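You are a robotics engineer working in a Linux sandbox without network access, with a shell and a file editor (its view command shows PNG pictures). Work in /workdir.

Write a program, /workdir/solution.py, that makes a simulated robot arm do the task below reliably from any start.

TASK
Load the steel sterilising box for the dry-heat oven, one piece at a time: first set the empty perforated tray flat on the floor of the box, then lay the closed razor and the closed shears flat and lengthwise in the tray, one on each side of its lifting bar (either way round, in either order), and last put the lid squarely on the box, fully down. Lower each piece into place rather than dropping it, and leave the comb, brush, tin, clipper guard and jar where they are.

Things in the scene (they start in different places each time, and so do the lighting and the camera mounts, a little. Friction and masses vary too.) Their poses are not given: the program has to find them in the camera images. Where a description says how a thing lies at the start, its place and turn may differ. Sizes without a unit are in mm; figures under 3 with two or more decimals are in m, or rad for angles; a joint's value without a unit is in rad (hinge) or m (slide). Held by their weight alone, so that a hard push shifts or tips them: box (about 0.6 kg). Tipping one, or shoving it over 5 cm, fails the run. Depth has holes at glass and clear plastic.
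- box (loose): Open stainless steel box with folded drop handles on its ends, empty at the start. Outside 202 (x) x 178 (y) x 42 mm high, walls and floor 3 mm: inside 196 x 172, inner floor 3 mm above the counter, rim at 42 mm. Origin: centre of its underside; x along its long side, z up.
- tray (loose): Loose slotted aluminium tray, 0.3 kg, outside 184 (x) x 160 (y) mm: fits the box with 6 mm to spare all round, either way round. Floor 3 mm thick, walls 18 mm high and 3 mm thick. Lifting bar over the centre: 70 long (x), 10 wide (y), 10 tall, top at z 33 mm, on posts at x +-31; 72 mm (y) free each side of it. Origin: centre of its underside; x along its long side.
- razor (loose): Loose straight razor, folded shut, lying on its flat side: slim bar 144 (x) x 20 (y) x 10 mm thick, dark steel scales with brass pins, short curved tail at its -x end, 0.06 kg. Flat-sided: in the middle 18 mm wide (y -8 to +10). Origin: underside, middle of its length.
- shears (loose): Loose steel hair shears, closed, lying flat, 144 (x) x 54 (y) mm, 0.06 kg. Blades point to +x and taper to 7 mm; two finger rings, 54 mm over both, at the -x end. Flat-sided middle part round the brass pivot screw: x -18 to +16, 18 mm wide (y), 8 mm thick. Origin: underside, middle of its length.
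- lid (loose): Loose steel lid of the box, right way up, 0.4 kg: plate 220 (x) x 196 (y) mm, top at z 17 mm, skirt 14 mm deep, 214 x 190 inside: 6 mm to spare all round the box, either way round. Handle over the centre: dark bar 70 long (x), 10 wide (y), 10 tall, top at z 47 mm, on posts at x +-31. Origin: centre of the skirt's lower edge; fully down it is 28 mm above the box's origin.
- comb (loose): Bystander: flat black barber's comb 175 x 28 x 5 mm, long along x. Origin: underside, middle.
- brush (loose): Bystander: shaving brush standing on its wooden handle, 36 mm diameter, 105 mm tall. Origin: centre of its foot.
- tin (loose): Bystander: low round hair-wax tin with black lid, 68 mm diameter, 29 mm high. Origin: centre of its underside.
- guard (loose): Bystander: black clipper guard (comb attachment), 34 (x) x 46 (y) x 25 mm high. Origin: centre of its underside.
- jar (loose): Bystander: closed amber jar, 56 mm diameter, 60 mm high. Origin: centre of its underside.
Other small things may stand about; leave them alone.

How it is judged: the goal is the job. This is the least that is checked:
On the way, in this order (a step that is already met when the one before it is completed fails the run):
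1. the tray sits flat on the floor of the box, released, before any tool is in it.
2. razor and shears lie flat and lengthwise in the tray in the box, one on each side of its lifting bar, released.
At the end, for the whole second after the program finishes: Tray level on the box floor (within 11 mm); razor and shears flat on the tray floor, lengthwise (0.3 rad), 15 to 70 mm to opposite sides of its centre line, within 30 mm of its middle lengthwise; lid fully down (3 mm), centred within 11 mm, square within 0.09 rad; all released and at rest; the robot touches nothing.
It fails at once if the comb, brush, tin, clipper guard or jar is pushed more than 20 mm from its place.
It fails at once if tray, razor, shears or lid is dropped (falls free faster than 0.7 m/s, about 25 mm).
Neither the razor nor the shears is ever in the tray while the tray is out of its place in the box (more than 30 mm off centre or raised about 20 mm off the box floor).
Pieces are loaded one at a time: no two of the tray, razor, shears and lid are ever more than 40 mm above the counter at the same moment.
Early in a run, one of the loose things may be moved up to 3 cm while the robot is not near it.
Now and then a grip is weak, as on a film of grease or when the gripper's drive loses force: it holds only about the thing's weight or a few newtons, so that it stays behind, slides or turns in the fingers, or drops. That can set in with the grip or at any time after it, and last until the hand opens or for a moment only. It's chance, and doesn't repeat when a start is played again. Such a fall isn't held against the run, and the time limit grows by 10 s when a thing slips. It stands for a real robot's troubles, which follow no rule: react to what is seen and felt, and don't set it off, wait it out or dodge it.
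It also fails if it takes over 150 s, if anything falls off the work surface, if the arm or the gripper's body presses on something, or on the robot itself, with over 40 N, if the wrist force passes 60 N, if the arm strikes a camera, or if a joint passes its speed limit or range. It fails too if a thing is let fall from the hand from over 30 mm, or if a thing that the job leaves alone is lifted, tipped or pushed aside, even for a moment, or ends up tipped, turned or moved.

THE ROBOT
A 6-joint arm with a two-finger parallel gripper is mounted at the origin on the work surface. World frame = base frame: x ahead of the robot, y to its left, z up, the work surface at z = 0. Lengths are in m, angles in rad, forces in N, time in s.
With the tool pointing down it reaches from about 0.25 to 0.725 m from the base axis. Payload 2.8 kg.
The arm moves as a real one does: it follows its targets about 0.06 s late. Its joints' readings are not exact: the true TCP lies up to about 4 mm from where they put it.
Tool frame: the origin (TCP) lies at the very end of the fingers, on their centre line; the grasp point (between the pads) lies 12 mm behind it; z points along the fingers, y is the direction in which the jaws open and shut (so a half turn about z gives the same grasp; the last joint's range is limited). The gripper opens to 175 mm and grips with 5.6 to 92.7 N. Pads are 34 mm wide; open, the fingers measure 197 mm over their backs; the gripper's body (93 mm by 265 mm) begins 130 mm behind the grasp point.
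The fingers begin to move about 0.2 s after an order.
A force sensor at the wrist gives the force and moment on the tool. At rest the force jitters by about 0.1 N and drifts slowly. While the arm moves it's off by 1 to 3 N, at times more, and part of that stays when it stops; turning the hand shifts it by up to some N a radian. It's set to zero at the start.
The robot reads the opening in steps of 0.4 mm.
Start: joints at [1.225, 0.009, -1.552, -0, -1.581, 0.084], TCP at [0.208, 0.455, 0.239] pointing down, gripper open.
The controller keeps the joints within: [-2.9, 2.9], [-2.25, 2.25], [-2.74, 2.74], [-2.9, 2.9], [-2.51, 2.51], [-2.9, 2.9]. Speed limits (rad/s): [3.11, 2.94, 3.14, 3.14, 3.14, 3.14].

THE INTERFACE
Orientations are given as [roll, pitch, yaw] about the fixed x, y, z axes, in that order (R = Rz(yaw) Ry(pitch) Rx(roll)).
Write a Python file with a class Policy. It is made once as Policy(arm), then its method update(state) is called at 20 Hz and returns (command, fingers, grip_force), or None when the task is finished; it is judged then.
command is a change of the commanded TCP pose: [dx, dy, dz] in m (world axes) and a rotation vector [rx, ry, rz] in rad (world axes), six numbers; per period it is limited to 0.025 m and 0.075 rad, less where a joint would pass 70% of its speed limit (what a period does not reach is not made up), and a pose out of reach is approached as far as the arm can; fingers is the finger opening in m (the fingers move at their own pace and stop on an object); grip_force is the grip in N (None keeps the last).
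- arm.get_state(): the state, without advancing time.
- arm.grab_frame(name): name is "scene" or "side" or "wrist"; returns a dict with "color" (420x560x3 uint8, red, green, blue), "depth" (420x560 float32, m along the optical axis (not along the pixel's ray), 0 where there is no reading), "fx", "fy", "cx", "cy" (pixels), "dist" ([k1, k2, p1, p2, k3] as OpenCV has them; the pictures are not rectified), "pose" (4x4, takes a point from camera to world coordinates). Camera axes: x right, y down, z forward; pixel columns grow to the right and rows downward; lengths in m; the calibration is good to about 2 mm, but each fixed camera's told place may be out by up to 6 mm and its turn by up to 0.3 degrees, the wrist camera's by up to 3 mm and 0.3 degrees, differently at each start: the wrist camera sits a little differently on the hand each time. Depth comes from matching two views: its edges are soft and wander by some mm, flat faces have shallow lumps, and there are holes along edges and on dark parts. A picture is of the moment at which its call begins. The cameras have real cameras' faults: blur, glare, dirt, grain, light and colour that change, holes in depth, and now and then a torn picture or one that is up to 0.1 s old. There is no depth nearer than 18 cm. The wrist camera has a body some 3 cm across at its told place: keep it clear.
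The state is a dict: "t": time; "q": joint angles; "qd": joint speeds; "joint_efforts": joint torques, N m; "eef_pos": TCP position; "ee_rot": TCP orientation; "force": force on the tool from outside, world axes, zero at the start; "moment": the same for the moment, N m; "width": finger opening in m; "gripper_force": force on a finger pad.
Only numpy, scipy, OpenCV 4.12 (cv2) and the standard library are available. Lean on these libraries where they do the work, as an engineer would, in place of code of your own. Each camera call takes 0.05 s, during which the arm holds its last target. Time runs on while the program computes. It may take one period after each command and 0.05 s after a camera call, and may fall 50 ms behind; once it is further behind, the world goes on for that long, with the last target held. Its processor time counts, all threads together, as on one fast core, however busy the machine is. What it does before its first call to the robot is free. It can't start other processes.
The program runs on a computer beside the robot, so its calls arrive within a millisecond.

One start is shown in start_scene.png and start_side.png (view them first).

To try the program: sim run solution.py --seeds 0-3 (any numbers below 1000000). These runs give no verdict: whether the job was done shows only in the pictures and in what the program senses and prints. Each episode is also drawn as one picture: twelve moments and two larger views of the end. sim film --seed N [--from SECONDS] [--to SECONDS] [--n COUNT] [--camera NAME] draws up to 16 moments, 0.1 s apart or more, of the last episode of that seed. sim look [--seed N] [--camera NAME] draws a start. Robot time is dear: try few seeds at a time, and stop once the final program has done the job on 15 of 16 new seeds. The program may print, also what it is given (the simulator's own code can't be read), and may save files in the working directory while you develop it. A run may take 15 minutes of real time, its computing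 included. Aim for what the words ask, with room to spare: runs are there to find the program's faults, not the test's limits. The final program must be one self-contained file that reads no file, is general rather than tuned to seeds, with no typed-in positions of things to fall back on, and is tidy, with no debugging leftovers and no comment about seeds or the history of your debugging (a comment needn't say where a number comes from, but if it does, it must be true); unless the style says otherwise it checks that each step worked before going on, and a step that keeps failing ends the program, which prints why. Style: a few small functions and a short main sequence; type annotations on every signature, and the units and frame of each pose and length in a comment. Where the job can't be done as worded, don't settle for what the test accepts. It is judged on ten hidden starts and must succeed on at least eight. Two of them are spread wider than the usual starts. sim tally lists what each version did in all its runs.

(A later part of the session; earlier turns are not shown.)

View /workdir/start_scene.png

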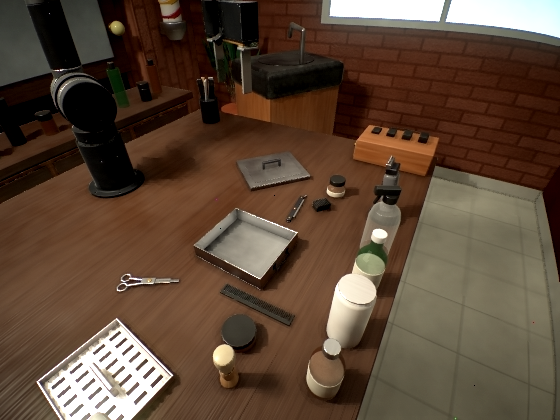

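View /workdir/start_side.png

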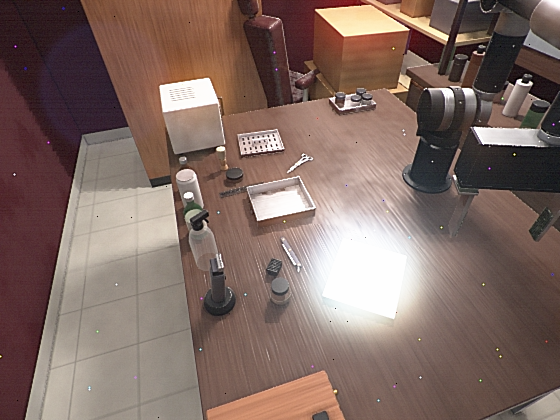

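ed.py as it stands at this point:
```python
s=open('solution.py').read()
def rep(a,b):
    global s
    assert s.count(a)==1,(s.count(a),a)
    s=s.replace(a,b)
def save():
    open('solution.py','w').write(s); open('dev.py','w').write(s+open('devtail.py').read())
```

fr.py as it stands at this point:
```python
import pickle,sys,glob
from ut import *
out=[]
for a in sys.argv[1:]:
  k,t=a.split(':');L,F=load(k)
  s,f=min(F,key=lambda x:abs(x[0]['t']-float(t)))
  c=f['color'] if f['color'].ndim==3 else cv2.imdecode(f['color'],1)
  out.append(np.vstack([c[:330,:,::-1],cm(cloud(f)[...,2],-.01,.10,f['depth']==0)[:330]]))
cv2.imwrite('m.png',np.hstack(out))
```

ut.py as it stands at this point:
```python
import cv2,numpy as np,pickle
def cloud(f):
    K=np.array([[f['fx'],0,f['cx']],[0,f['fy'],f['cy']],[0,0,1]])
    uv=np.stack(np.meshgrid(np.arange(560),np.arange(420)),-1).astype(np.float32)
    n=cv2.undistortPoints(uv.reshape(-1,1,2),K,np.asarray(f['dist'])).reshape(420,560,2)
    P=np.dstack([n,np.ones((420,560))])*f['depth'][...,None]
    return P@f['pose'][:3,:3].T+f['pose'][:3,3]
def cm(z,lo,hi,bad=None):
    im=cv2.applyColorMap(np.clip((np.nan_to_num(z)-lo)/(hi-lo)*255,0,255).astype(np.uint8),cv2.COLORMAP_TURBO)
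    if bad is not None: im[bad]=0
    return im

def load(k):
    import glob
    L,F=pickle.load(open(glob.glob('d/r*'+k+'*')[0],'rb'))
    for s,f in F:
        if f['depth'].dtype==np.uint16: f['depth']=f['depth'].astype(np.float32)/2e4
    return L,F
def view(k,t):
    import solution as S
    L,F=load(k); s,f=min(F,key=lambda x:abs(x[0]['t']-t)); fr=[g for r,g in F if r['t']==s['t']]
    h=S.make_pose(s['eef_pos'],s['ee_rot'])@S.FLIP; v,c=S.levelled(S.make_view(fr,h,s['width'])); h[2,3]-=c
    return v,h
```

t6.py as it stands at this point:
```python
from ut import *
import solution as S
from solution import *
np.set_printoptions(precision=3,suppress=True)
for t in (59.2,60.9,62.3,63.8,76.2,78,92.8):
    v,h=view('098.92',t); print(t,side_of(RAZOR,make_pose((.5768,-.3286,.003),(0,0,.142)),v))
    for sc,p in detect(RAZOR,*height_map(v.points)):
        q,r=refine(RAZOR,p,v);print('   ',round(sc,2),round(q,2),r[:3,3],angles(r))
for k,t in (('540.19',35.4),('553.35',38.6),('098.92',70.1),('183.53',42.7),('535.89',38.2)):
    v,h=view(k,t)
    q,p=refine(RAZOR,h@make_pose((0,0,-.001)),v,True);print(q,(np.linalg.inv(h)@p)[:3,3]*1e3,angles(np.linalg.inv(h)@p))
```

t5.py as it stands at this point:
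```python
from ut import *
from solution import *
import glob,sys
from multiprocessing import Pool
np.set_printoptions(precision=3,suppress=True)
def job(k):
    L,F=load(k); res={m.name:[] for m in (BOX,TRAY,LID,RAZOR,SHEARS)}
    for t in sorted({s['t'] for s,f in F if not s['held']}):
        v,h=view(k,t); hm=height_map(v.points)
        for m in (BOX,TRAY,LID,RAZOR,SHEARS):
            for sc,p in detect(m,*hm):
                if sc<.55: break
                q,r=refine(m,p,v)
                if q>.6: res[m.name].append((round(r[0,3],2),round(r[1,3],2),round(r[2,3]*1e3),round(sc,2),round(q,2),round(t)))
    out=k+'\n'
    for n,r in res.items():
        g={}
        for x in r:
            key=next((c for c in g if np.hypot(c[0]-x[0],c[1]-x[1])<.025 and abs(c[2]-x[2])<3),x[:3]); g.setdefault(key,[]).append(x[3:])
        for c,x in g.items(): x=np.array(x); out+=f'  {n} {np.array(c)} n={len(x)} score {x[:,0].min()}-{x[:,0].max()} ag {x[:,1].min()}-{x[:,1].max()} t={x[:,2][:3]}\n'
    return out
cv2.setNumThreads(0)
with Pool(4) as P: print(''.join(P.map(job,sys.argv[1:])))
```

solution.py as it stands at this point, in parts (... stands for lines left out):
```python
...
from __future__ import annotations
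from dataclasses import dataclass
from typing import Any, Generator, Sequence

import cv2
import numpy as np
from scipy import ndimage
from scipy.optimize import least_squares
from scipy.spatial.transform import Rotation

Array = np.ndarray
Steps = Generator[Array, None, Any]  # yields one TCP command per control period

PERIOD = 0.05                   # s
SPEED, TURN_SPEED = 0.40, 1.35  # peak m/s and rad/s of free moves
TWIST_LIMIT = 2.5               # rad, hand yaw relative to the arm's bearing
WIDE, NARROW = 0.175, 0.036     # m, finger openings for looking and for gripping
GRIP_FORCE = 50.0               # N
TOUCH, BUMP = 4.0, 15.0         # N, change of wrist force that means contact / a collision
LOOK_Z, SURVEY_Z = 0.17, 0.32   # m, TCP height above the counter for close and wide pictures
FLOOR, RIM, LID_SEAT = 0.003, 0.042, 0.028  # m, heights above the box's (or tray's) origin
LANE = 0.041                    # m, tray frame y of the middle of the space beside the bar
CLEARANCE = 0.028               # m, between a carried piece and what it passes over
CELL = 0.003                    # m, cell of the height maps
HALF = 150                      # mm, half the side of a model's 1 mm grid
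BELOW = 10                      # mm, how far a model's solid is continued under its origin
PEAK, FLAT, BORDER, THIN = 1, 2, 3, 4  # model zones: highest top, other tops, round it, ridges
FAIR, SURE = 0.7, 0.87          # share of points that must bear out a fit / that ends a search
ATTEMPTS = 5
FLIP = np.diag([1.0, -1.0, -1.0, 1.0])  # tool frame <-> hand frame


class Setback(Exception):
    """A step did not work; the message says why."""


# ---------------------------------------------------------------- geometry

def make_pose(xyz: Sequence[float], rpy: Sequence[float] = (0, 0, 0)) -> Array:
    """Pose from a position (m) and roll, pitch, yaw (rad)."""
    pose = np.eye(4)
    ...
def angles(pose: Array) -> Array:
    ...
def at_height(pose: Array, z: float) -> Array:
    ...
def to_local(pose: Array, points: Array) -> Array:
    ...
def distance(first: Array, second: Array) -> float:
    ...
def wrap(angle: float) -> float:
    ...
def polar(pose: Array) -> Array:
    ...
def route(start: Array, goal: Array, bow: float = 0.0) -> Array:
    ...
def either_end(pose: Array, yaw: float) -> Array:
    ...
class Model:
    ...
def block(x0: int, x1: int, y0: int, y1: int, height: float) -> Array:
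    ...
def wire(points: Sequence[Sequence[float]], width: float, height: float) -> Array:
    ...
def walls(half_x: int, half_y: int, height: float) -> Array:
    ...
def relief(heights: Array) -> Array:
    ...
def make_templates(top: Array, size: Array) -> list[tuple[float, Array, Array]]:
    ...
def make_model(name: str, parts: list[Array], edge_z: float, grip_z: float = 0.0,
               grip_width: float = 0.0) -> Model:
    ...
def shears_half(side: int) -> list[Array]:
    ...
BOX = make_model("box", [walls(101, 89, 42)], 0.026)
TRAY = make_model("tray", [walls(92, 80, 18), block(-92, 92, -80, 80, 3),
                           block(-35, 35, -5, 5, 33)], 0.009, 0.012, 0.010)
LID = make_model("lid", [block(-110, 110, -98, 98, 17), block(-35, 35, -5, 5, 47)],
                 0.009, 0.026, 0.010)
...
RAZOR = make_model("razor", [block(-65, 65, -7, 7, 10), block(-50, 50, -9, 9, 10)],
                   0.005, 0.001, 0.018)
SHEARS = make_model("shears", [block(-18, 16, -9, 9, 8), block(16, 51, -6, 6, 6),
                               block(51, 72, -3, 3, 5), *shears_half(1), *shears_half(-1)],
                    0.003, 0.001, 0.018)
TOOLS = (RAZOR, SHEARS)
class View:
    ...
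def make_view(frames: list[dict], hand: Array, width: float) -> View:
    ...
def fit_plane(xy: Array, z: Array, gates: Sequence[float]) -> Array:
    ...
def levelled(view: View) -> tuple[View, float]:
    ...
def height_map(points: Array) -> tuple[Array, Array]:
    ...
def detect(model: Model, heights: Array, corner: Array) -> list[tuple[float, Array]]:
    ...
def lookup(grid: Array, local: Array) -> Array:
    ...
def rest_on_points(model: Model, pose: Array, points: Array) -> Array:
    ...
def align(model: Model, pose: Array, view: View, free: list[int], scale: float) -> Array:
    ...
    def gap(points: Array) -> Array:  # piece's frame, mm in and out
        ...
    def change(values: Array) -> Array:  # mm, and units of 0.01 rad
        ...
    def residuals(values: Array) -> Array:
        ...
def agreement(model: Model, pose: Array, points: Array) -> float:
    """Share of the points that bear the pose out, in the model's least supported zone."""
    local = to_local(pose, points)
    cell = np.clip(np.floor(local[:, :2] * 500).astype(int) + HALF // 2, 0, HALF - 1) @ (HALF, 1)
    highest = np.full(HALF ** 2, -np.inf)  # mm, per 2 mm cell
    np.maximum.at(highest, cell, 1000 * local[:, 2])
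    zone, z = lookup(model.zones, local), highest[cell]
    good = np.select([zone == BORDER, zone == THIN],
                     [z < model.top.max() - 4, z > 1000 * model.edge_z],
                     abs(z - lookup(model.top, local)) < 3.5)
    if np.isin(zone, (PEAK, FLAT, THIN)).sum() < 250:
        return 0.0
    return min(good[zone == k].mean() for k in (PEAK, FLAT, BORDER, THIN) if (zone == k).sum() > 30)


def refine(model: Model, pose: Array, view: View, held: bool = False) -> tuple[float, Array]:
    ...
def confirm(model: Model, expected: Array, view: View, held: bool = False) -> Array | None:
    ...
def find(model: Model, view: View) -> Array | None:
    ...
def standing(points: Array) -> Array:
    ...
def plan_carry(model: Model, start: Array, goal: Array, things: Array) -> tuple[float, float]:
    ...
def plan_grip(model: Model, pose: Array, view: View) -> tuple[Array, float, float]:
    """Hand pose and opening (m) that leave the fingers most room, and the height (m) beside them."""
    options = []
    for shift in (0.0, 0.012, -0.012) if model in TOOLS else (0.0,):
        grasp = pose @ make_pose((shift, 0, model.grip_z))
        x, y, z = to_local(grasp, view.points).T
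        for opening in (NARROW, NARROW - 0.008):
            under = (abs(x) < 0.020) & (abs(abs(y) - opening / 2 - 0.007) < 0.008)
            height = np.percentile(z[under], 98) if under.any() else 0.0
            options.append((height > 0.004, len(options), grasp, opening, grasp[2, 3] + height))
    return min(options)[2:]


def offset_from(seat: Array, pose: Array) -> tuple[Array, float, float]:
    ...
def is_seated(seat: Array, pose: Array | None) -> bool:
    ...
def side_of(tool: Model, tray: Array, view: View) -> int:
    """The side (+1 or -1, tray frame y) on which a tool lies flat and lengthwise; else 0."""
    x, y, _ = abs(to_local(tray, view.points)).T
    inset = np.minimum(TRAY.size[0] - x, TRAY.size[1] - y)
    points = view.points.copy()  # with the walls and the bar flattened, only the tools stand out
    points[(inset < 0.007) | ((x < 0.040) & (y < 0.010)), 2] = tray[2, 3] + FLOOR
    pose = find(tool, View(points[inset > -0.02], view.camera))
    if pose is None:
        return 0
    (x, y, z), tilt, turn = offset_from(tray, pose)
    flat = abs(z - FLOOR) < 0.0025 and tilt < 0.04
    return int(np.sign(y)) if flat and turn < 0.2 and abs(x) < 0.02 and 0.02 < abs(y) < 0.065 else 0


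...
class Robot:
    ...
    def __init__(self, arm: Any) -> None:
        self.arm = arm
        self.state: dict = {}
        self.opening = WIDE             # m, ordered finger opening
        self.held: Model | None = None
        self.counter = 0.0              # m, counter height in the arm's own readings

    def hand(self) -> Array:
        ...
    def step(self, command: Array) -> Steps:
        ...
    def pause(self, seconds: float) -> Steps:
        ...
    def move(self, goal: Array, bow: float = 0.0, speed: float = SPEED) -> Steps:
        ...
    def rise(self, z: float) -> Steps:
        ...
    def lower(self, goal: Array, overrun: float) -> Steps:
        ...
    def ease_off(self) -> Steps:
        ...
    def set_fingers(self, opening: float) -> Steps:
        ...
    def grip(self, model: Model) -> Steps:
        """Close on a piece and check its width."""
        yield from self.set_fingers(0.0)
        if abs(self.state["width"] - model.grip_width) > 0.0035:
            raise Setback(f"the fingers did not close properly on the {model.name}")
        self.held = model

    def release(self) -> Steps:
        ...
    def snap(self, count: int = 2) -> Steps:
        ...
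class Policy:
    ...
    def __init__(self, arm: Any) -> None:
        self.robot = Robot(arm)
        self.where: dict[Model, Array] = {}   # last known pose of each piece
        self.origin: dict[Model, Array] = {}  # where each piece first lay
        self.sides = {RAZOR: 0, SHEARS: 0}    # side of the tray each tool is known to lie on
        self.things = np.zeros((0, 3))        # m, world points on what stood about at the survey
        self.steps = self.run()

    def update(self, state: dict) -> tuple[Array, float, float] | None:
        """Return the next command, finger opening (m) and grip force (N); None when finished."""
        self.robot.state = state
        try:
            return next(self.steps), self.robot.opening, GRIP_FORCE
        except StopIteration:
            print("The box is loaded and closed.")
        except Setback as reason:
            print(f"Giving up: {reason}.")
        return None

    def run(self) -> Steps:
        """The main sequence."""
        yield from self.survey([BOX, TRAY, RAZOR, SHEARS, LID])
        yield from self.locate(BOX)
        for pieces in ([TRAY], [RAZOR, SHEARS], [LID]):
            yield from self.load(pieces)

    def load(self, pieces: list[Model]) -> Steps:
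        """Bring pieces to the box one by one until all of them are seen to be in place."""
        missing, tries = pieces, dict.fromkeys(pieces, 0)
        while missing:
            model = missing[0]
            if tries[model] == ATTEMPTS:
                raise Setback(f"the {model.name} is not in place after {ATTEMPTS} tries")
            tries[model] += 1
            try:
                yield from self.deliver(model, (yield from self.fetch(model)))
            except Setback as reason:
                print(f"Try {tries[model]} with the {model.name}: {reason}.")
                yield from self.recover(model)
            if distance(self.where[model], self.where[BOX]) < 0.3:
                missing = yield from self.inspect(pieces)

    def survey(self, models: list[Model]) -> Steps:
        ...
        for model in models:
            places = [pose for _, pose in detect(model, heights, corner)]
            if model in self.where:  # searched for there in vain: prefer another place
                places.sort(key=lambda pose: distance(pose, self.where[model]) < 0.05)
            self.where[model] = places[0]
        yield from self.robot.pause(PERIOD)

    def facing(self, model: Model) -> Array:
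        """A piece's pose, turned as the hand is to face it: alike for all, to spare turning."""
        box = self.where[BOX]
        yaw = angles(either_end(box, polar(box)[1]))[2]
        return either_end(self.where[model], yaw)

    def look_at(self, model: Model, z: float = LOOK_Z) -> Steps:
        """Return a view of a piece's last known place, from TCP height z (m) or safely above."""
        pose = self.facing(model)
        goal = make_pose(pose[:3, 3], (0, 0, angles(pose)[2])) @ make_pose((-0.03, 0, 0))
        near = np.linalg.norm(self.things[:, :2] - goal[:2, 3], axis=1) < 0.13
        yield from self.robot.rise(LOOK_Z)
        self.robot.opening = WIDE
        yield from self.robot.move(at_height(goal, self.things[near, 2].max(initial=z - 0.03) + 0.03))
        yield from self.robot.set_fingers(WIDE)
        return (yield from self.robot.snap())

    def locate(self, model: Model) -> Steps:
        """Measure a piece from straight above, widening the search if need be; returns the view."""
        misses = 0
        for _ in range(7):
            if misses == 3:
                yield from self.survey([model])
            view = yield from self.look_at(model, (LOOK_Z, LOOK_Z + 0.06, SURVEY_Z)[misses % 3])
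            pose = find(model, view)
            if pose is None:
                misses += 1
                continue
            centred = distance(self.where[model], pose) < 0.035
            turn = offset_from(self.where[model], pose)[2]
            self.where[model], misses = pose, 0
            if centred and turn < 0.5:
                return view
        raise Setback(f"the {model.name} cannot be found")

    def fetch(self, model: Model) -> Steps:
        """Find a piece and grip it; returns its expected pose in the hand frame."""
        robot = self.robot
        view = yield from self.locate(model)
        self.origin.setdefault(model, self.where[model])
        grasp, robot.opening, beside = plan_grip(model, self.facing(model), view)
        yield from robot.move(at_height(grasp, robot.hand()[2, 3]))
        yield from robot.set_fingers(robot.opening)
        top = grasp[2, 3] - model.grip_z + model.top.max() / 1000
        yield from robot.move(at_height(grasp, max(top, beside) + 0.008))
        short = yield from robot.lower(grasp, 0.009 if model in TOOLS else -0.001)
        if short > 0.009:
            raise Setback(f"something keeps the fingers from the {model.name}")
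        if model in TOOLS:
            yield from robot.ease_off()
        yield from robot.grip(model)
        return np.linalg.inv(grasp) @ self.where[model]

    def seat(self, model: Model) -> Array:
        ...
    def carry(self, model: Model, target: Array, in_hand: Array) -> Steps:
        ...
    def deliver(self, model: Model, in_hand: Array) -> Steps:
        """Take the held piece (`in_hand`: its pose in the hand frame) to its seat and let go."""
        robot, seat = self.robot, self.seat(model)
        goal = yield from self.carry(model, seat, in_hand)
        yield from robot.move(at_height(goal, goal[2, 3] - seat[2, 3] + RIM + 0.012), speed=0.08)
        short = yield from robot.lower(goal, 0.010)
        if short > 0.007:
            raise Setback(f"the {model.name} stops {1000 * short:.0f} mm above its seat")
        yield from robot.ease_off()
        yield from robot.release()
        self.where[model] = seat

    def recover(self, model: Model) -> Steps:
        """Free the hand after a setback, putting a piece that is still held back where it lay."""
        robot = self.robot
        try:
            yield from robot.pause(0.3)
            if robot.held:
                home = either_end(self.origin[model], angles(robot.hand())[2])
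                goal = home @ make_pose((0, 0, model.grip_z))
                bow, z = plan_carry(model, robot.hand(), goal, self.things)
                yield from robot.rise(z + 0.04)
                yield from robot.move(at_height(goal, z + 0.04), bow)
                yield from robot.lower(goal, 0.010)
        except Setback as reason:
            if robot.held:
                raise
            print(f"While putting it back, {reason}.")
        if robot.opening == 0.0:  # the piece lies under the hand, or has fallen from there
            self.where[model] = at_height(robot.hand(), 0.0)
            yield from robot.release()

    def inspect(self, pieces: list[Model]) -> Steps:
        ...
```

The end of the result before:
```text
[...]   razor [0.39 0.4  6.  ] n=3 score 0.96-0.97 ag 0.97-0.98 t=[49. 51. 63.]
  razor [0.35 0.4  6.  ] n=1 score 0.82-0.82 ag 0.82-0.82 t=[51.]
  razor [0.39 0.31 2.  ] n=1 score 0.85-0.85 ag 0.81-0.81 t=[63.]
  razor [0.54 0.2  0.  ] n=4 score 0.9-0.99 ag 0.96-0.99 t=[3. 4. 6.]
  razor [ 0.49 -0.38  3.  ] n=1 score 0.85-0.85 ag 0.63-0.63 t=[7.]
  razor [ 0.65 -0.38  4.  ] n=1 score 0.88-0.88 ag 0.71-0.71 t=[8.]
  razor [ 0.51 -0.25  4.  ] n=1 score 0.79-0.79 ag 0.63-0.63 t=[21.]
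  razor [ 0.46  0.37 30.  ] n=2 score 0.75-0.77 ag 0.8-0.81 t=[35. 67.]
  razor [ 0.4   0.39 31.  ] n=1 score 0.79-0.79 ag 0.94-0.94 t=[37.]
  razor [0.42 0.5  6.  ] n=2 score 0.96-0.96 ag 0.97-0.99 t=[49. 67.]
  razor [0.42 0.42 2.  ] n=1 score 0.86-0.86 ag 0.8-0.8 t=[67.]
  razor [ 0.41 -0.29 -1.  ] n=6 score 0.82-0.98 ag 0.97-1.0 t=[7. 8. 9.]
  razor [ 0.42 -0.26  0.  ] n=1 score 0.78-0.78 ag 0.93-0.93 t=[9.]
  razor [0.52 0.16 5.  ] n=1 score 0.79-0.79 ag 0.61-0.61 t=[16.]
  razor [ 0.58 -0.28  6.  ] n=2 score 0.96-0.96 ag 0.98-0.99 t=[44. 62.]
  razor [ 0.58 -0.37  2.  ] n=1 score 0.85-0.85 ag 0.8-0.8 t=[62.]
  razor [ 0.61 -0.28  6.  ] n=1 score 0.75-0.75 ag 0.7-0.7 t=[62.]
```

```bash
cd /workdir; python3 - <<'E'
from ed import *
a=s.index("    def facing(");b=s.index("    def locate(")
rep(s[a:b],'''    def facing(self, model: Model) -> Array:
        """A piece's pose, from the end that spares the hand most turning on its way to the box."""
        return either_end(self.where[model], self.yaw)

    def look_at(self, model: Model, z: float = LOOK_Z) -> Steps:
        """Return a view of a piece's last known place, from TCP height z (m) or safely above."""
        robot, pose = self.robot, self.facing(model)
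        goal = make_pose(pose[:3, 3], (0, 0, angles(pose)[2])) @ make_pose((-0.03, 0, 0))
        if model is BOX:  # placing at the yaw of this picture cancels the camera's mounting error
            self.yaw = angles(goal)[2]
        bow = 0.08 * distance(robot.hand(), goal)
        gaps = cdist(self.things[:, :2], route(robot.hand(), goal, bow)[:, :2]).min(axis=1)
        safe = max(LOOK_Z, self.things[gaps < 0.125, 2].max(initial=0) + 0.03)
        yield from robot.rise(safe)
        robot.opening = WIDE
        yield from robot.move(at_height(goal, max(z, safe)), bow)
        yield from robot.set_fingers(WIDE)
        return (yield from robot.snap())

''')
rep("from scipy.spatial.transform","from scipy.spatial.distance import cdist\nfrom scipy.spatial.transform")
rep('''        self.steps = self.run()
''','''        self.yaw = 0.0                        # rad, world yaw of the hand at the box
        self.steps = self.run()
''')
rep('''        yield from self.locate(BOX)
        for''','''        self.yaw = polar(self.where[BOX])[1]
        yield from self.locate(BOX)
        for''')
rep("GRIP_FORCE = 50.0               # N","FIRM, LIGHT = 50.0, 12.0        # N, grip forces")
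rep("self.robot.opening, GRIP_FORCE","self.robot.opening, self.robot.grip_force")
rep('''        self.held: Model | None = None
''','''        self.grip_force = FIRM          # N
        self.held: Model | None = None
''')
rep('''        yield from self.set_fingers(0.0)
''','''        self.grip_force = FIRM
        yield from self.set_fingers(0.0)
''')
rep('''                yield from robot.lower(goal, 0.010)
        except''','''                robot.grip_force = LIGHT  # so that a piece hanging askew turns flat as it lands
                yield from robot.lower(goal, 0.010)
                yield from robot.ease_off()
        except''')
save()
E
mk(){ (cat solution.py devtail.py; echo "INJ=$2"; cat inj.py) > $1; }
mk i1.py "dict(tray=.17,razor=.13,shears=.15)"; mk i2.py "dict(tray=.045,razor=.06,lid=.03)"; (sim run i1.py --seeds 10; sim run i2.py --seeds 11 ) | grep -v "carry \[0.* 0.075\]\|detect box"
```

```text
seed 10: stopped at 150.01 s: out of time (150.01 s, 15.68 s of it while the program computed)
  peaks (forces smoothed over 0.04 s; joint_speed as a share of its limit): {'wrist_N': 17.83, 'joint_speed': 0.51}
  printed:
    13.0  fit box ag=1.00 [ 467.3 -436.2    0. ] [0.    0.    2.983]
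    16.8  fit tray ag=0.99 [570.4 341.6   0. ] [-0.     0.001  2.104]
    20.5  lower short=0.7 peak=0.0 counter=-1.2 xy [ 0.2 -0.4]
       carry [0.188 0.082]
    23.7333 INJECT tray
    Try 1 with the tray: the tray slipped from the fingers.
    26.9  fit box ag=0.79 [ 467.2 -436.1    0. ] [0.    0.    2.983]
    26.9  fit tray ag=0.00 [ 460.5 -441.3    0.1] [-0.002  0.    -0.157] d [-5.8 -6.2 -2.9] [-0.002  0.     0.002]
       detect tray [0.69, 0.58, 0.57, 0.52]
    28.0  fit tray ag=0.97 [ 473.5 -291.5   25.3] [0.29  0.032 2.871]
       detect tray [0.76, 0.52, 0.52, 0.51]
    29.4  fit tray ag=0.98 [ 472.5 -291.3   24.1] [0.281 0.031 2.874]
    32.9  lower short=1.0 peak=0.1 counter=-0.9 xy [-0.3 -0.4]
    35.3  HELD tray ag=1.00 [ 467.5 -434.1   75.1] [ 0.009 -0.001  2.982] d [-0.7 -2.5 -0.7] [ 0.009 -0.001  0.   ]
    38.6  lower short=0.1 peak=6.3 counter=-1.6 xy [-0. -0.]
    41.3  fit tray ag=0.99 [ 465.3 -435.7    3. ] [ 0.     0.    -0.157] d [-2.   0.2  0. ] [0.    0.    0.002]
    43.1  fit razor ag=0.98 [ 440.8 -160.8   -0.2] [-0.    -0.001  2.523]
    46.2  lower short=1.2 peak=18.1 counter=-2.5 xy [0.  0.4]
    48.15 INJECT razor
    Try 1 with the razor: the razor slipped from the fingers.
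    51.4  fit tray ag=0.99 [ 465.6 -435.4    3. ] [-0.001  0.    -0.158] d [-1.7  0.4  0. ] [-0.001  0.     0.001]
       detect razor [0.39, 0.39, 0.38, 0.38]
       detect razor [0.77, 0.75, 0.75, 0.74]
    52.8  fit razor ag=0.74 [ 362.3 -448.5   29.2] [0.    0.037 1.396]
    52.8  fit razor ag=0.45 [ 451.4 -524.7   26.4] [0.002 0.075 2.988]
       detect razor [0.78, 0.76, 0.76, 0.76]
    54.1  fit razor ag=0.32 [ 495.6 -441.3    8.8] [-0.002 -0.276  2.975]
    54.1  fit razor ag=0.93 [ 625.1 -133.7    6.9] [0.    0.002 2.538]
    54.1  fit razor ag=0.62 [ 359.1 -459.5   27.9] [0.    0.047 1.397]
       detect razor [0.79, 0.78, 0.78, 0.73]
    56.1  fit razor ag=0.65 [ 464.6 -339.5    7.4] [0.001 0.001 3.007]
       detect razor [0.78, 0.75, 0.75, 0.71]
    57.4  fit razor ag=0.35 [622.9 -20.7  10.8] [0.001 0.06  2.542]
       detect razor [0.79, 0.78, 0.77, 0.74]
    58.8  fit razor ag=0.30 [ 562.2 -426.6    7.6] [-0.002 -0.015  1.445]
    58.8  fit razor ag=0.33 [671.  -56.7  21.4] [-0.005 -0.291  2.548]
       detect razor [0.83, 0.82, 0.8, 0.8]
       detect razor [0.79, 0.79, 0.74, 0.74]
    73.3  fit razor ag=0.41 [ 498.5 -352.9    6.1] [ 0.002 -0.028  2.86 ]
       detect razor [0.79, 0.79, 0.76, 0.75]
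    74.6  fit razor ag=0.81 [ 418.7 -525.7   28. ] [-0.    -0.015  2.971]
    74.6  fit razor ag=0.47 [ 382.2 -358.    -1.5] [0.001 0.17  1.317]
    Try 2 with the razor: the razor cannot be found.
    77.4  fit tray ag=0.99 [ 465.7 -435.5    3. ] [-0.001  0.    -0.157] d [-1.7  0.4 -0. ] [-0.001  0.     0.002]
       detect razor [0.39, 0.38, 0.38, 0.38]
       detect razor [0.78, 0.78, 0.77, 0.76]
    79.1  fit razor ag=0.43 [ 367.5 -420.    26. ] [0.    0.079 1.4  ]
    79.1  fit razor ag=0.46 [ 435.1 -514.6    8.6] [0.    0.012 2.983]
    79.1  fit razor ag=0.39 [ 500.4 -525.     8.5] [-0.001 -0.017  2.982]
       detect razor [0.78, 0.78, 0.78, 0.78]
    80.3  fit razor ag=0.42 [ 443.1 -516.     4.8] [-0.    -0.01   2.979]
       detect razor [0.8, 0.79, 0.78, 0.77]
    81.7  fit razor ag=0.40 [ 479.8 -517.6   -1.2] [-0.     0.013  2.948]
    81.7  fit razor ag=0.40 [ 412.2 -509.9    2.8] [-0.    -0.014  2.976]
    81.7  fit razor ag=0.37 [ 442.4 -427.6    3. ] [-0.001  0.142  2.954]
       detect razor [0.83, 0.82, 0.8, 0.79]
       detect razor [0.79, 0.79, 0.74, 0.74]
    95.2  fit razor ag=0.35 [ 490.9 -351.     7.4] [ 0.    -0.008  2.953]
       detect razor [0.79, 0.79, 0.77, 0.76]
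    96.5  fit razor ag=0.31 [ 433.7 -437.2    3.5] [0.003 0.173 2.98 ]
    96.5  fit razor ag=0.79 [ 413.1 -523.3   27.5] [ 0.    -0.013  2.958]
    96.5  fit razor ag=0.43 [ 379.5 -366.4   -1.6] [-0.002  0.161  1.381]
       detect razor [0.81, 0.79, 0.77, 0.77]
    97.8  fit razor ag=0.36 [ 367.8 -428.9    4.7] [-0.    -0.004  1.4  ]
    97.8  fit razor ag=0.33 [ 436.4 -436.8    3.5] [0.002 0.19  2.974]
    97.8  fit razor ag=0.46 [ 449.1 -528.9   24.8] [0.001 0.033 2.983]
       detect razor [0.79, 0.79, 0.74, 0.74]
    99.3  fit razor ag=0.38 [ 493.6 -448.5    3.1] [-0.001 -0.155  2.974]
    99.3  fit razor ag=0.52 [ 487.4 -349.4    6.3] [ 0.001 -0.019  2.947]
    Try 3 with the razor: the razor cannot be found.
    102.1  fit tray ag=0.99 [ 465.7 -435.2    3.1] [ 0.001 -0.001 -0.157] d [-1.6  0.4  0.1] [ 0.001 -0.001  0.001]
       detect razor [0.39, 0.39, 0.38, 0.37]
       detect razor [0.79, 0.79, 0.75, 0.75]
    105.0  fit razor ag=0.35 [ 438.8 -438.4    3.3] [0.    0.164 2.969]
    105.0  fit razor ag=0.43 [ 381.7 -362.1   -0.8] [0.001 0.179 1.315]
       detect razor [0.8, 0.79, 0.77, 0.76]
    106.2  fit razor ag=0.32 [ 492.3 -446.8    9.4] [ 0.003 -0.273  2.956]
    106.2  fit razor ag=0.42 [ 378.8 -369.5   -0.8] [-0.004  0.166  1.372]
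    106.2  fit razor ag=0.82 [ 412.3 -523.    27.8] [0.    0.001 2.978]
       detect razor [0.79, 0.78, 0.76, 0.76]
    108.7  fit razor ag=0.42 [ 439.8 -515.7    8.1] [-0.001 -0.019  2.981]
       detect razor [0.79, 0.78, 0.78, 0.77]
    110.0  fit razor ag=0.35 [ 445.8 -515.3    2.5] [-0.004 -0.105  3.021]
    110.0  fit razor ag=0.33 [ 498.2 -524.8    5.8] [0.    0.012 2.979]
       detect razor [0.79, 0.79, 0.78, 0.77]
    111.3  fit razor ag=0.33 [ 496.8 -523.     1.1] [-0.001  0.057  2.952]
    111.3  fit razor ag=0.43 [ 419.3 -506.3   -1.2] [-0.001 -0.058  2.988]
       detect razor [0.84, 0.82, 0.8, 0.8]
       detect razor [0.79, 0.79, 0.74, 0.74]
    124.9  fit razor ag=0.37 [ 496.3 -352.4    6.8] [ 0.001 -0.011  2.866]
       detect razor [0.8, 0.79, 0.75, 0.75]
    126.2  fit razor ag=0.35 [ 436.4 -437.8    2.9] [0.    0.156 2.968]
    126.2  fit razor ag=0.47 [ 413.9 -522.6   25.9] [-0.     0.003  2.973]
    Try 4 with the razor: the razor cannot be found.
    128.9  fit tray ag=0.99 [ 465.4 -435.6    3. ] [ 0.     0.    -0.156] d [-2.   0.3  0. ] [0.    0.    0.004]
       detect razor [0.38, 0.38, 0.38, 0.37]
       detect razor [0.79, 0.79, 0.74, 0.74]
    131.7  fit razor ag=0.35 [ 433.2 -437.8    2.2] [0.002 0.156 2.976]
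    131.7  fit razor ag=0.38 [ 496.  -352.7    5.8] [ 0.001 -0.034  2.867]
       detect razor [0.8, 0.79, 0.76, 0.76]
    133.0  fit razor ag=0.41 [ 434.4 -437.6    1.3] [0.001 0.125 2.972]
    133.0  fit razor ag=0.81 [ 413.1 -523.3   27.3] [ 0.    -0.002  2.956]
       detect razor [0.79, 0.78, 0.77, 0.77]
    135.5  fit razor ag=0.41 [ 366.6 -429.8   25.4] [0.001 0.085 1.404]
    135.5  fit razor ag=0.45 [ 456.8 -518.3    8.5] [-0.001  0.009  2.983]
    135.5  fit razor ag=0.37 [ 406.2 -510.2    7.8] [ 0.    -0.     2.962]
       detect razor [0.79, 0.78, 0.77, 0.77]
    136.7  fit razor ag=0.32 [ 368.  -417.8   23.8] [0.    0.071 1.406]
    136.7  fit razor ag=0.32 [ 445.8 -514.9    1.8] [-0.002 -0.065  3.006]
       detect razor [0.8, 0.79, 0.78, 0.77]
    138.1  fit razor ag=0.41 [ 468.9 -515.    -1.5] [-0.001 -0.042  2.996]
    138.1  fit razor ag=0.46 [ 412.  -508.4    0.2] [-0.001 -0.024  2.988]
       detect razor [0.83, 0.82, 0.8, 0.79]
seed 10 drawn, picture: /workdir/pics/film_17_10.png
1 run
seed 11: ran (147.96 s, 16.31 s of it while the program computed)
  peaks (forces smoothed over 0.04 s; joint_speed as a share of its limit): {'wrist_N': 18.57, 'joint_speed': 0.45}
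  printed:
    15.5  fit box ag=1.00 [543.6 415.9   0. ] [0.    0.    0.071]
    19.2  fit tray ag=0.99 [ 558.7 -408.5   -0. ] [0.001 0.001 2.133]
    23.0  lower short=0.6 peak=1.1 counter=-1.0 xy [-0.2 -0.2]
       carry [0.198 0.08 ]
    26.7917 INJECT tray
    Try 1 with the tray: the tray slipped from the fingers.
    29.9  fit box ag=0.63 [543.4 415.5   0. ] [0.    0.    0.067]
    29.9  fit box ag=0.64 [543.5 415.5   0. ] [0.    0.    0.068]
    29.9  fit box ag=0.57 [495.1 412.1   0. ] [0.    0.    0.074]
    29.9  fit box ag=0.50 [590.8 419.1   0. ] [0.   0.   0.08]
    29.9  fit box ag=0.50 [568.1 592.5   0. ] [0.    0.    0.065]
    29.9  fit tray ag=0.00 [544.6 419.4  18.6] [-0.256  0.001  0.073] d [ 1.2  3.5 15.6] [-0.256  0.001  0.001]
       detect tray [0.73, 0.53, 0.52, 0.51]
    31.1  fit tray ag=0.89 [547.  402.8  22.9] [-0.256 -0.007  0.046]
    34.7  lower short=0.7 peak=1.1 counter=-1.0 xy [-0.4  0.4]
    36.6  HELD tray ag=1.00 [543.5 412.9  75.1] [-0.001 -0.004  0.071] d [ 0.1 -0.6  0.9] [ 0.003 -0.007  0.   ]
    39.9  lower short=-0.0 peak=8.3 counter=-1.1 xy [ 0.3 -0.3]
    42.6  fit tray ag=0.99 [542.9 412.1   3. ] [ 0.    -0.001  0.071] d [-0.7 -3.4 -0. ] [ 0.    -0.001  0.003]
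    44.3  fit razor ag=0.98 [405.8 212.9  -0.1] [-0.    -0.     2.267]
    47.5  lower short=0.3 peak=20.2 counter=-1.7 xy [ 0.1 -0.3]
    49.55 INJECT razor
    Try 1 with the razor: the razor slipped from the fingers.
    52.8  fit tray ag=0.90 [543.  413.1   3. ] [-0.001  0.     0.067] d [-0.7 -2.6 -0. ] [-0.001  0.     0.001]
    52.8  fit razor ag=0.97 [524.3 395.3   5.9] [-0.    0.    3.08]
    52.8  fit shears ag=0.81 [480.9 400.    8. ] [-0.    -0.038 -0.254]
       detect razor [0.8, 0.75, 0.75, 0.74]
    54.4  fit razor ag=0.41 [510.3 406.8  14.4] [-0.002 -0.208  0.186]
    54.4  fit razor ag=0.85 [529.3 324.6  29.5] [-0.     0.001  0.093]
    54.4  fit razor ag=0.65 [443.5 372.   28. ] [ 0.    -0.05   1.655]
       detect razor [0.85, 0.77, 0.77, 0.76]
    55.9  fit razor ag=0.63 [524.1 395.5   5.9] [-0.    -0.003  3.078]
    55.9  fit razor ag=0.38 [550.1 331.1  10.4] [-0.     0.004  0.079]
    55.9  fit razor ag=0.78 [443.9 386.8  29.3] [ 0.    -0.027  1.647]
    55.9  fit razor ag=0.32 [589.4 334.3  10.4] [-0.     0.007  0.078]
       detect razor [0.85, 0.8, 0.78, 0.77]
    57.1  fit razor ag=0.62 [525.7 395.2   5.8] [ 0.001 -0.    -0.049]
    57.1  fit razor ag=0.37 [559.9 331.2   7.3] [-0.    -0.001  0.075]
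    57.1  fit razor ag=0.35 [506.9 328.1   7.1] [-0.001  0.04   0.064]
       detect razor [0.84, 0.83, 0.82, 0.79]
    58.5  fit razor ag=0.68 [529.3 394.2   5.7] [ 0.001 -0.    -0.052]
    58.5  fit razor ag=0.47 [540.8 329.6   3.9] [-0.     0.006  0.066]
    58.5  fit razor ag=0.41 [590.2 332.9   3.9] [0.    0.016 0.087]
    58.5  fit razor ag=0.39 [490.9 327.7   3.5] [-0.001 -0.05   0.023]
       detect razor [0.84, 0.83, 0.83, 0.81]
       detect razor [0.84, 0.79, 0.77, 0.75]
    74.0  fit razor ag=0.65 [524.5 395.4   5.8] [ 0.    -0.003 -0.046]
    75.2  fit razor ag=0.71 [523.1 395.2   5.8] [ 0.001 -0.007 -0.053]
    76.5  fit razor ag=0.67 [524.6 394.8   5.8] [ 0.001 -0.002 -0.049]
    Try 2 with the razor: the razor cannot be found.
    78.4  fit tray ag=0.90 [542.8 412.9   3. ] [-0.001  0.     0.069] d [-0.9 -2.7 -0. ] [-0.001  0.     0.003]
    78.4  fit razor ag=0.98 [524.2 395.2   5.9] [-0.     0.001  3.075]
    78.4  fit shears ag=0.89 [481.6 400.    8.2] [-0.003 -0.041 -0.176]
    79.8  fit razor ag=0.69 [523.7 395.4   5.8] [ 0.001 -0.001 -0.053]
    81.1  fit razor ag=0.72 [522.3 394.9   5.8] [ 0.001 -0.004 -0.047]
       detect razor [0.85, 0.82, 0.8, 0.78]
    82.5  fit razor ag=0.69 [523.5 394.7   5.8] [ 0.001 -0.003 -0.058]
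       detect razor [0.84, 0.83, 0.83, 0.81]
       detect razor [0.8, 0.79, 0.69, 0.67]
    96.4  fit razor ag=0.53 [532.6 -19.9  36.4] [ 0.    -0.006 -0.007]
       detect razor [0.81, 0.78, 0.71, 0.68]
    97.6  fit razor ag=0.36 [500.8 -20.8  21.4] [-0.007 -0.291  0.029]
    97.6  fit razor ag=0.35 [489.8  65.9   7.1] [ 0.    -0.    -0.007]
       detect razor [0.8, 0.79, 0.74, 0.74]
    99.0  fit razor ag=0.38 [567.  -20.3  21.2] [-0.001  0.27  -0.003]
    99.0  fit razor ag=0.42 [492.3 -20.4  22. ] [ 0.002 -0.264 -0.007]
       detect razor [0.8, 0.79, 0.69, 0.68]
    100.5  fit razor ag=0.48 [530.4 -19.2  36.5] [ 0.    -0.008 -0.003]
    Try 3 with the razor: the razor cannot be found.
       detect razor [0.8, 0.79, 0.7, 0.68]
    101.7  fit razor ag=0.33 [502.3 -19.8  20.9] [-0.002 -0.28   0.01 ]
       detect razor [0.81, 0.79, 0.7, 0.7]
    103.0  fit razor ag=0.41 [560.5 -20.4  15.3] [0.001 0.151 0.004]
       detect razor [0.81, 0.8, 0.78, 0.73]
    104.3  fit razor ag=0.43 [498.8 -21.   21.4] [-0.001 -0.271  0.004]
       detect razor [0.84, 0.83, 0.83, 0.81]
       detect razor [0.85, 0.79, 0.78, 0.78]
    118.2  fit razor ag=0.70 [523.8 395.5   5.9] [ 0.001 -0.003 -0.058]
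    119.5  fit razor ag=0.70 [522.2 395.1   5.8] [ 0.    -0.004 -0.049]
       detect razor [0.84, 0.81, 0.81, 0.76]
    120.8  fit razor ag=0.69 [524.  394.7   5.7] [ 0.001 -0.007 -0.052]
    122.3  fit razor ag=0.68 [523.5 395.5   5.9] [ 0.001 -0.004 -0.054]
    Try 4 with the razor: the razor cannot be found.
    123.7  fit tray ag=0.90 [542.8 412.9   3. ] [-0.001  0.001  0.068] d [-0.9 -2.6 -0. ] [-0.001  0.001  0.   ]
    123.7  fit razor ag=0.97 [524.4 395.3   5.9] [-0.    -0.001  3.078]
    123.7  fit shears ag=0.90 [482.2 400.2   8.2] [-0.001 -0.017 -0.202]
    125.1  fit razor ag=0.70 [523.1 395.5   5.8] [ 0.001 -0.001 -0.052]
    126.4  fit razor ag=0.69 [524.2 395.    5.9] [ 0.001 -0.004 -0.049]
    127.7  fit razor ag=0.70 [521.6 394.9   5.7] [ 0.001 -0.005 -0.063]
       detect razor [0.85, 0.83, 0.83, 0.82]
       detect razor [0.8, 0.78, 0.69, 0.66]
    141.7  fit razor ag=0.32 [516.7 -19.2  31.7] [ 0.001 -0.166 -0.005]
       detect razor [0.81, 0.79, 0.71, 0.67]
    143.0  fit razor ag=0.36 [500.1 -20.4  21.6] [ 0.    -0.268 -0.001]
       detect razor [0.8, 0.8, 0.79, 0.73]
    144.4  fit razor ag=0.37 [501.3 -20.6  20.8] [ 0.001 -0.251 -0.004]
       detect razor [0.8, 0.78, 0.71, 0.65]
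    145.9  fit razor ag=0.51 [517.9 -19.3  36.2] [ 0.    -0.014  0.002]
    Try 5 with the razor: the razor cannot be found.
    Giving up: the razor is not in place after 5 tries.
    146.6583 /workdir/d/r1799218620.77.pkl
seed 11 drawn, picture: /workdir/pics/film_18_11.png
1 run
```

```bash
cd /workdir; sim film --seed 10 --from 48 --to 52.5 --n 6 --camera wrist; python3 fr.py 620.77:52.8 620.77:58.5
```

View /workdir/pics/film_17_10.png

View /workdir/m.png

```text
picture: /workdir/pics/part_0_10.png
```

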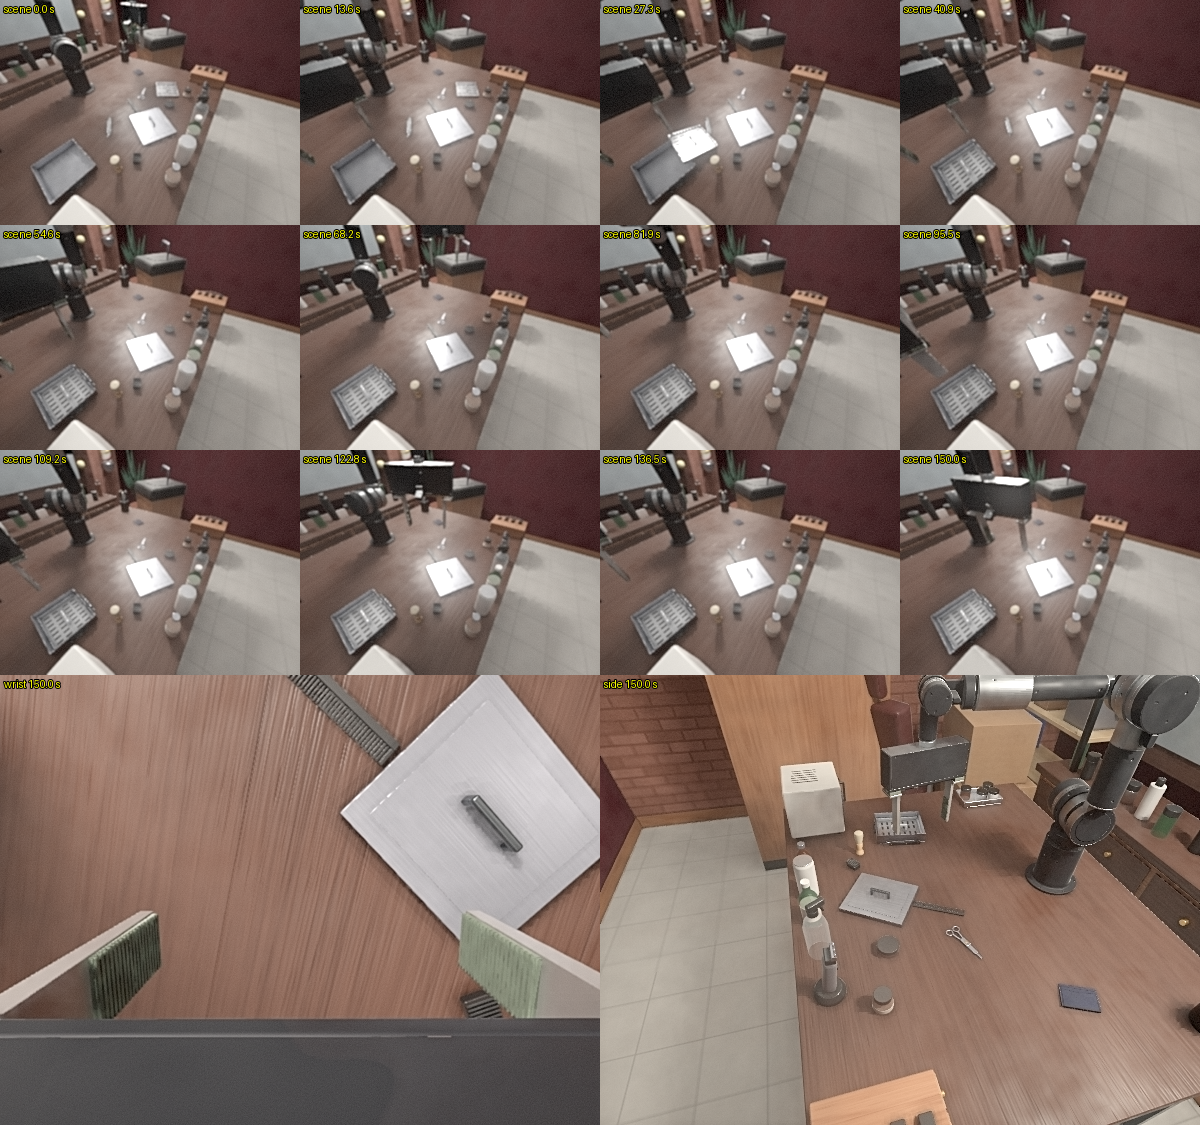

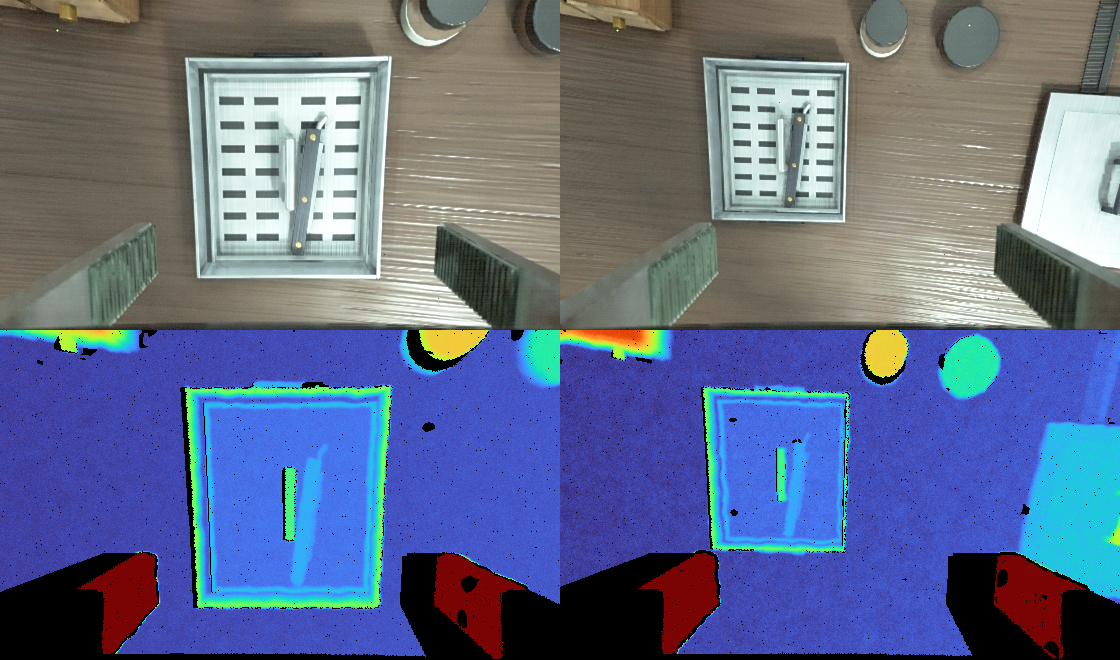

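View /workdir/pics/part_0_10.png

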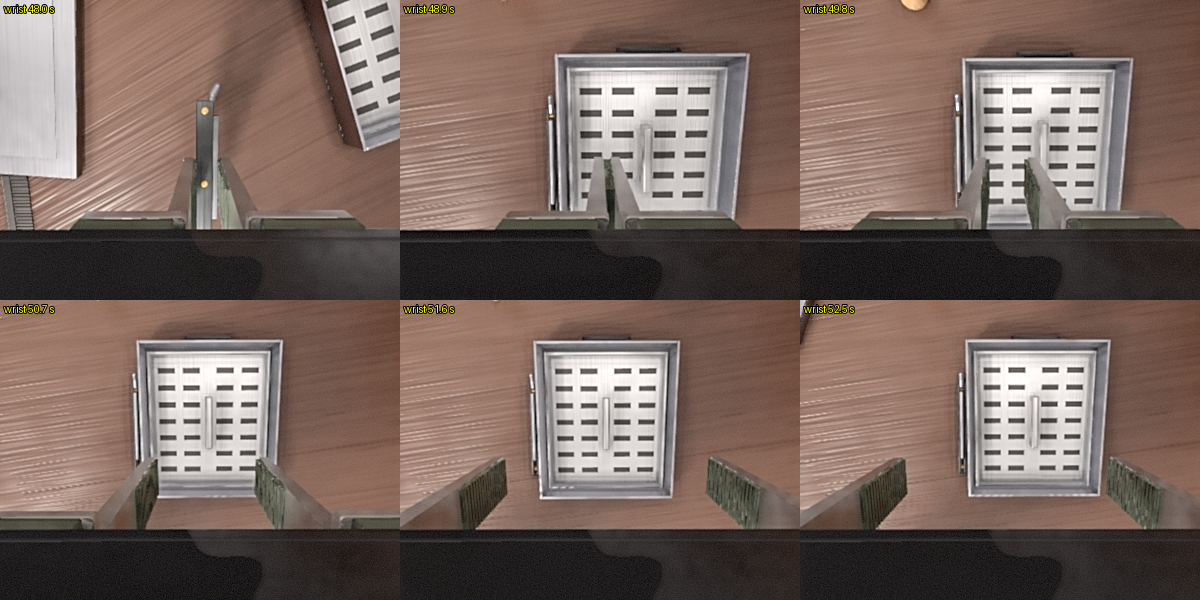

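```bash
cd /workdir; python3 - <<'E'
from ed import *
rep('''class Setback(Exception):
    """A step did not work; the message says why."""
''','''class Failure(Exception):
    """The job cannot go on; the message says why."""


class Setback(Failure):
    """A step did not work, but is worth another try."""
''')
rep('''        except Setback as reason:
            print(f"Giving up''','''        except Failure as reason:
            print(f"Giving up''')
rep('raise Setback(f"the {model.name} is not in place','raise Failure(f"the {model.name} is not in place')
a=s.index("        misses = 0\n");b=s.index("    def fetch(")
rep(s[a:b],'''        for search_z in (LOOK_Z, LOOK_Z + 0.06, SURVEY_Z, None):
            if search_z is None:
                yield from self.survey([model])
            expected = self.where[model]
            for z in (search_z or LOOK_Z, LOOK_Z):  # a second look if it lies off to one side
                view = yield from self.look_at(model, z)
                pose = find(model, view)
                if pose is None:
                    break
                shift, _, turn = offset_from(self.where[model], pose)
                self.where[model] = pose
                if np.hypot(*shift[:2]) < 0.035 and turn < 0.5:
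                    return view
            self.where[model] = expected
        raise Failure(f"the {model.name} cannot be found")

''')
rep('''    good = np.select([zone == BORDER, zone == THIN],
                     [z < model.top.max() - 4, z > 1000 * model.edge_z],
''','''    apart = (z < model.top.max() - 4) | (z > model.top.max() + 8)  # ground, or a tall neighbour
    good = np.select([zone == BORDER, zone == THIN], [apart, z > 1000 * model.edge_z],
''')
rep('''    for shift in (0.0, 0.012, -0.012) if model in TOOLS else (0.0,):
''','''    shifts = {RAZOR: (0.0, 0.012, -0.012, -0.03, -0.048), SHEARS: (0.0, 0.012, -0.012)}
    for shift in shifts.get(model, (0.0,)):  # m, along the piece
''')
rep('''    return int(np.sign(y)) if flat and turn < 0.2 and abs(x) < 0.02 and 0.02 < abs(y) < 0.065 else 0''','''    in_lane = turn < 0.22 and abs(x) < 0.022 and 0.019 < abs(y) < 0.068
    return int(np.sign(y)) if flat and in_lane else 0''')
save()
E
cat > t6.py <<'E'
from ut import *
from solution import *
np.set_printoptions(precision=3,suppress=True)
for t in (52.8,55.9,57.1,75.2,79.8):
    v,h=view('620.77',t); p=find(RAZOR,v)
    if p is not None:
        g,o,b=plan_grip(RAZOR,either_end(p,.07),v); print(t,p[:3,3],angles(p),g[:3,3],o,b)
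E
python3 t6.py; OMP_NUM_THREADS=1 python3 t5.py 755.05 736.89 736.81 735.11 | grep "razor\|shears" | awk '{print}' | grep -v "ag 0.6[0-9]*-0.[67]"
```

```text
52.8 [0.522 0.396 0.006] [-0.     0.001  3.075] [0.493 0.398 0.007] 0.036 0.007737303086235497
55.9 [0.523 0.395 0.006] [-0.    -0.003  3.079] [0.493 0.397 0.007] 0.036 0.007788532576999371
57.1 [0.527 0.395 0.006] [ 0.001 -0.001 -0.052] [0.479 0.398 0.007] 0.036 0.00790558084603383
75.2 [0.523 0.395 0.006] [ 0.001 -0.007 -0.048] [0.494 0.397 0.007] 0.036 0.00901971547412838
79.8 [0.524 0.395 0.006] [ 0.001 -0.001 -0.059] [0.524 0.395 0.007] 0.036 0.03634730496829517
  razor [ 0.58 -0.23  0.  ] n=3 score 0.94-0.99 ag 0.98-0.99 t=[ 7.  8. 39.]
  razor [0.63 0.07 6.  ] n=5 score 0.76-0.96 ag 0.97-1.0 t=[51. 54. 62.]
  razor [ 0.63 -0.01  3.  ] n=1 score 0.84-0.84 ag 0.75-0.75 t=[78.]
  shears [0.61 0.23 0.  ] n=11 score 0.77-0.97 ag 0.64-0.99 t=[3. 3. 4.]
  shears [ 0.61 -0.2   1.  ] n=2 score 0.82-0.82 ag 0.76-0.76 t=[6. 6.]
  shears [ 0.63 -0.01  6.  ] n=1 score 0.88-0.88 ag 0.95-0.95 t=[78.]
  razor [ 0.55 -0.3   0.  ] n=4 score 0.97-0.99 ag 0.98-1.0 t=[ 7.  8. 18.]
  razor [ 0.51 -0.32  0.  ] n=1 score 0.81-0.81 ag 0.83-0.83 t=[18.]
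  razor [0.39 0.4  6.  ] n=3 score 0.96-0.97 ag 0.97-0.98 t=[49. 51. 63.]
  razor [0.35 0.4  6.  ] n=1 score 0.82-0.82 ag 0.82-0.82 t=[51.]
  razor [0.39 0.31 2.  ] n=1 score 0.85-0.85 ag 0.81-0.81 t=[63.]
  shears [0.48 0.18 0.  ] n=7 score 0.93-0.96 ag 0.85-0.94 t=[3. 4. 6.]
  shears [ 0.52  0.19 -1.  ] n=1 score 0.77-0.77 ag 0.78-0.78 t=[3.]
  shears [0.4  0.31 6.  ] n=1 score 0.89-0.89 ag 0.95-0.95 t=[63.]
  razor [0.54 0.2  0.  ] n=4 score 0.9-0.99 ag 0.96-0.99 t=[3. 4. 6.]
  razor [ 0.65 -0.38  4.  ] n=1 score 0.88-0.88 ag 0.71-0.71 t=[8.]
  razor [ 0.46  0.37 30.  ] n=2 score 0.75-0.77 ag 0.8-0.81 t=[35. 67.]
  razor [ 0.4   0.39 31.  ] n=1 score 0.79-0.79 ag 0.94-0.94 t=[37.]
  razor [0.42 0.5  6.  ] n=2 score 0.96-0.96 ag 0.97-0.99 t=[49. 67.]
  razor [0.42 0.42 2.  ] n=1 score 0.86-0.86 ag 0.8-0.8 t=[67.]
  shears [ 0.6 -0.2  0. ] n=6 score 0.84-0.95 ag 0.72-0.93 t=[6. 6. 7.]
  shears [0.41 0.42 6.  ] n=1 score 0.89-0.89 ag 0.95-0.95 t=[67.]
  razor [ 0.41 -0.29 -1.  ] n=6 score 0.82-0.98 ag 0.97-1.0 t=[7. 8. 9.]
  razor [ 0.42 -0.26  0.  ] n=1 score 0.78-0.78 ag 0.93-0.93 t=[9.]
  razor [ 0.58 -0.28  6.  ] n=2 score 0.96-0.96 ag 0.98-0.99 t=[44. 62.]
  razor [ 0.58 -0.37  2.  ] n=1 score 0.85-0.85 ag 0.8-0.8 t=[62.]
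  razor [ 0.61 -0.28  6.  ] n=1 score 0.75-0.75 ag 0.7-0.7 t=[62.]
  shears [0.42 0.31 0.  ] n=4 score 0.92-0.94 ag 0.79-0.95 t=[2. 3. 4.]
  shears [ 0.41 -0.34  2.  ] n=2 score 0.74-0.77 ag 0.74-0.8 t=[ 8. 29.]
  shears [ 0.58 -0.37  6.  ] n=1 score 0.87-0.87 ag 0.95-0.95 t=[62.]
  shears [ 0.85  0.24 24.  ] n=1 score 0.78-0.78 ag 0.72-0.72 t=[66.]
```

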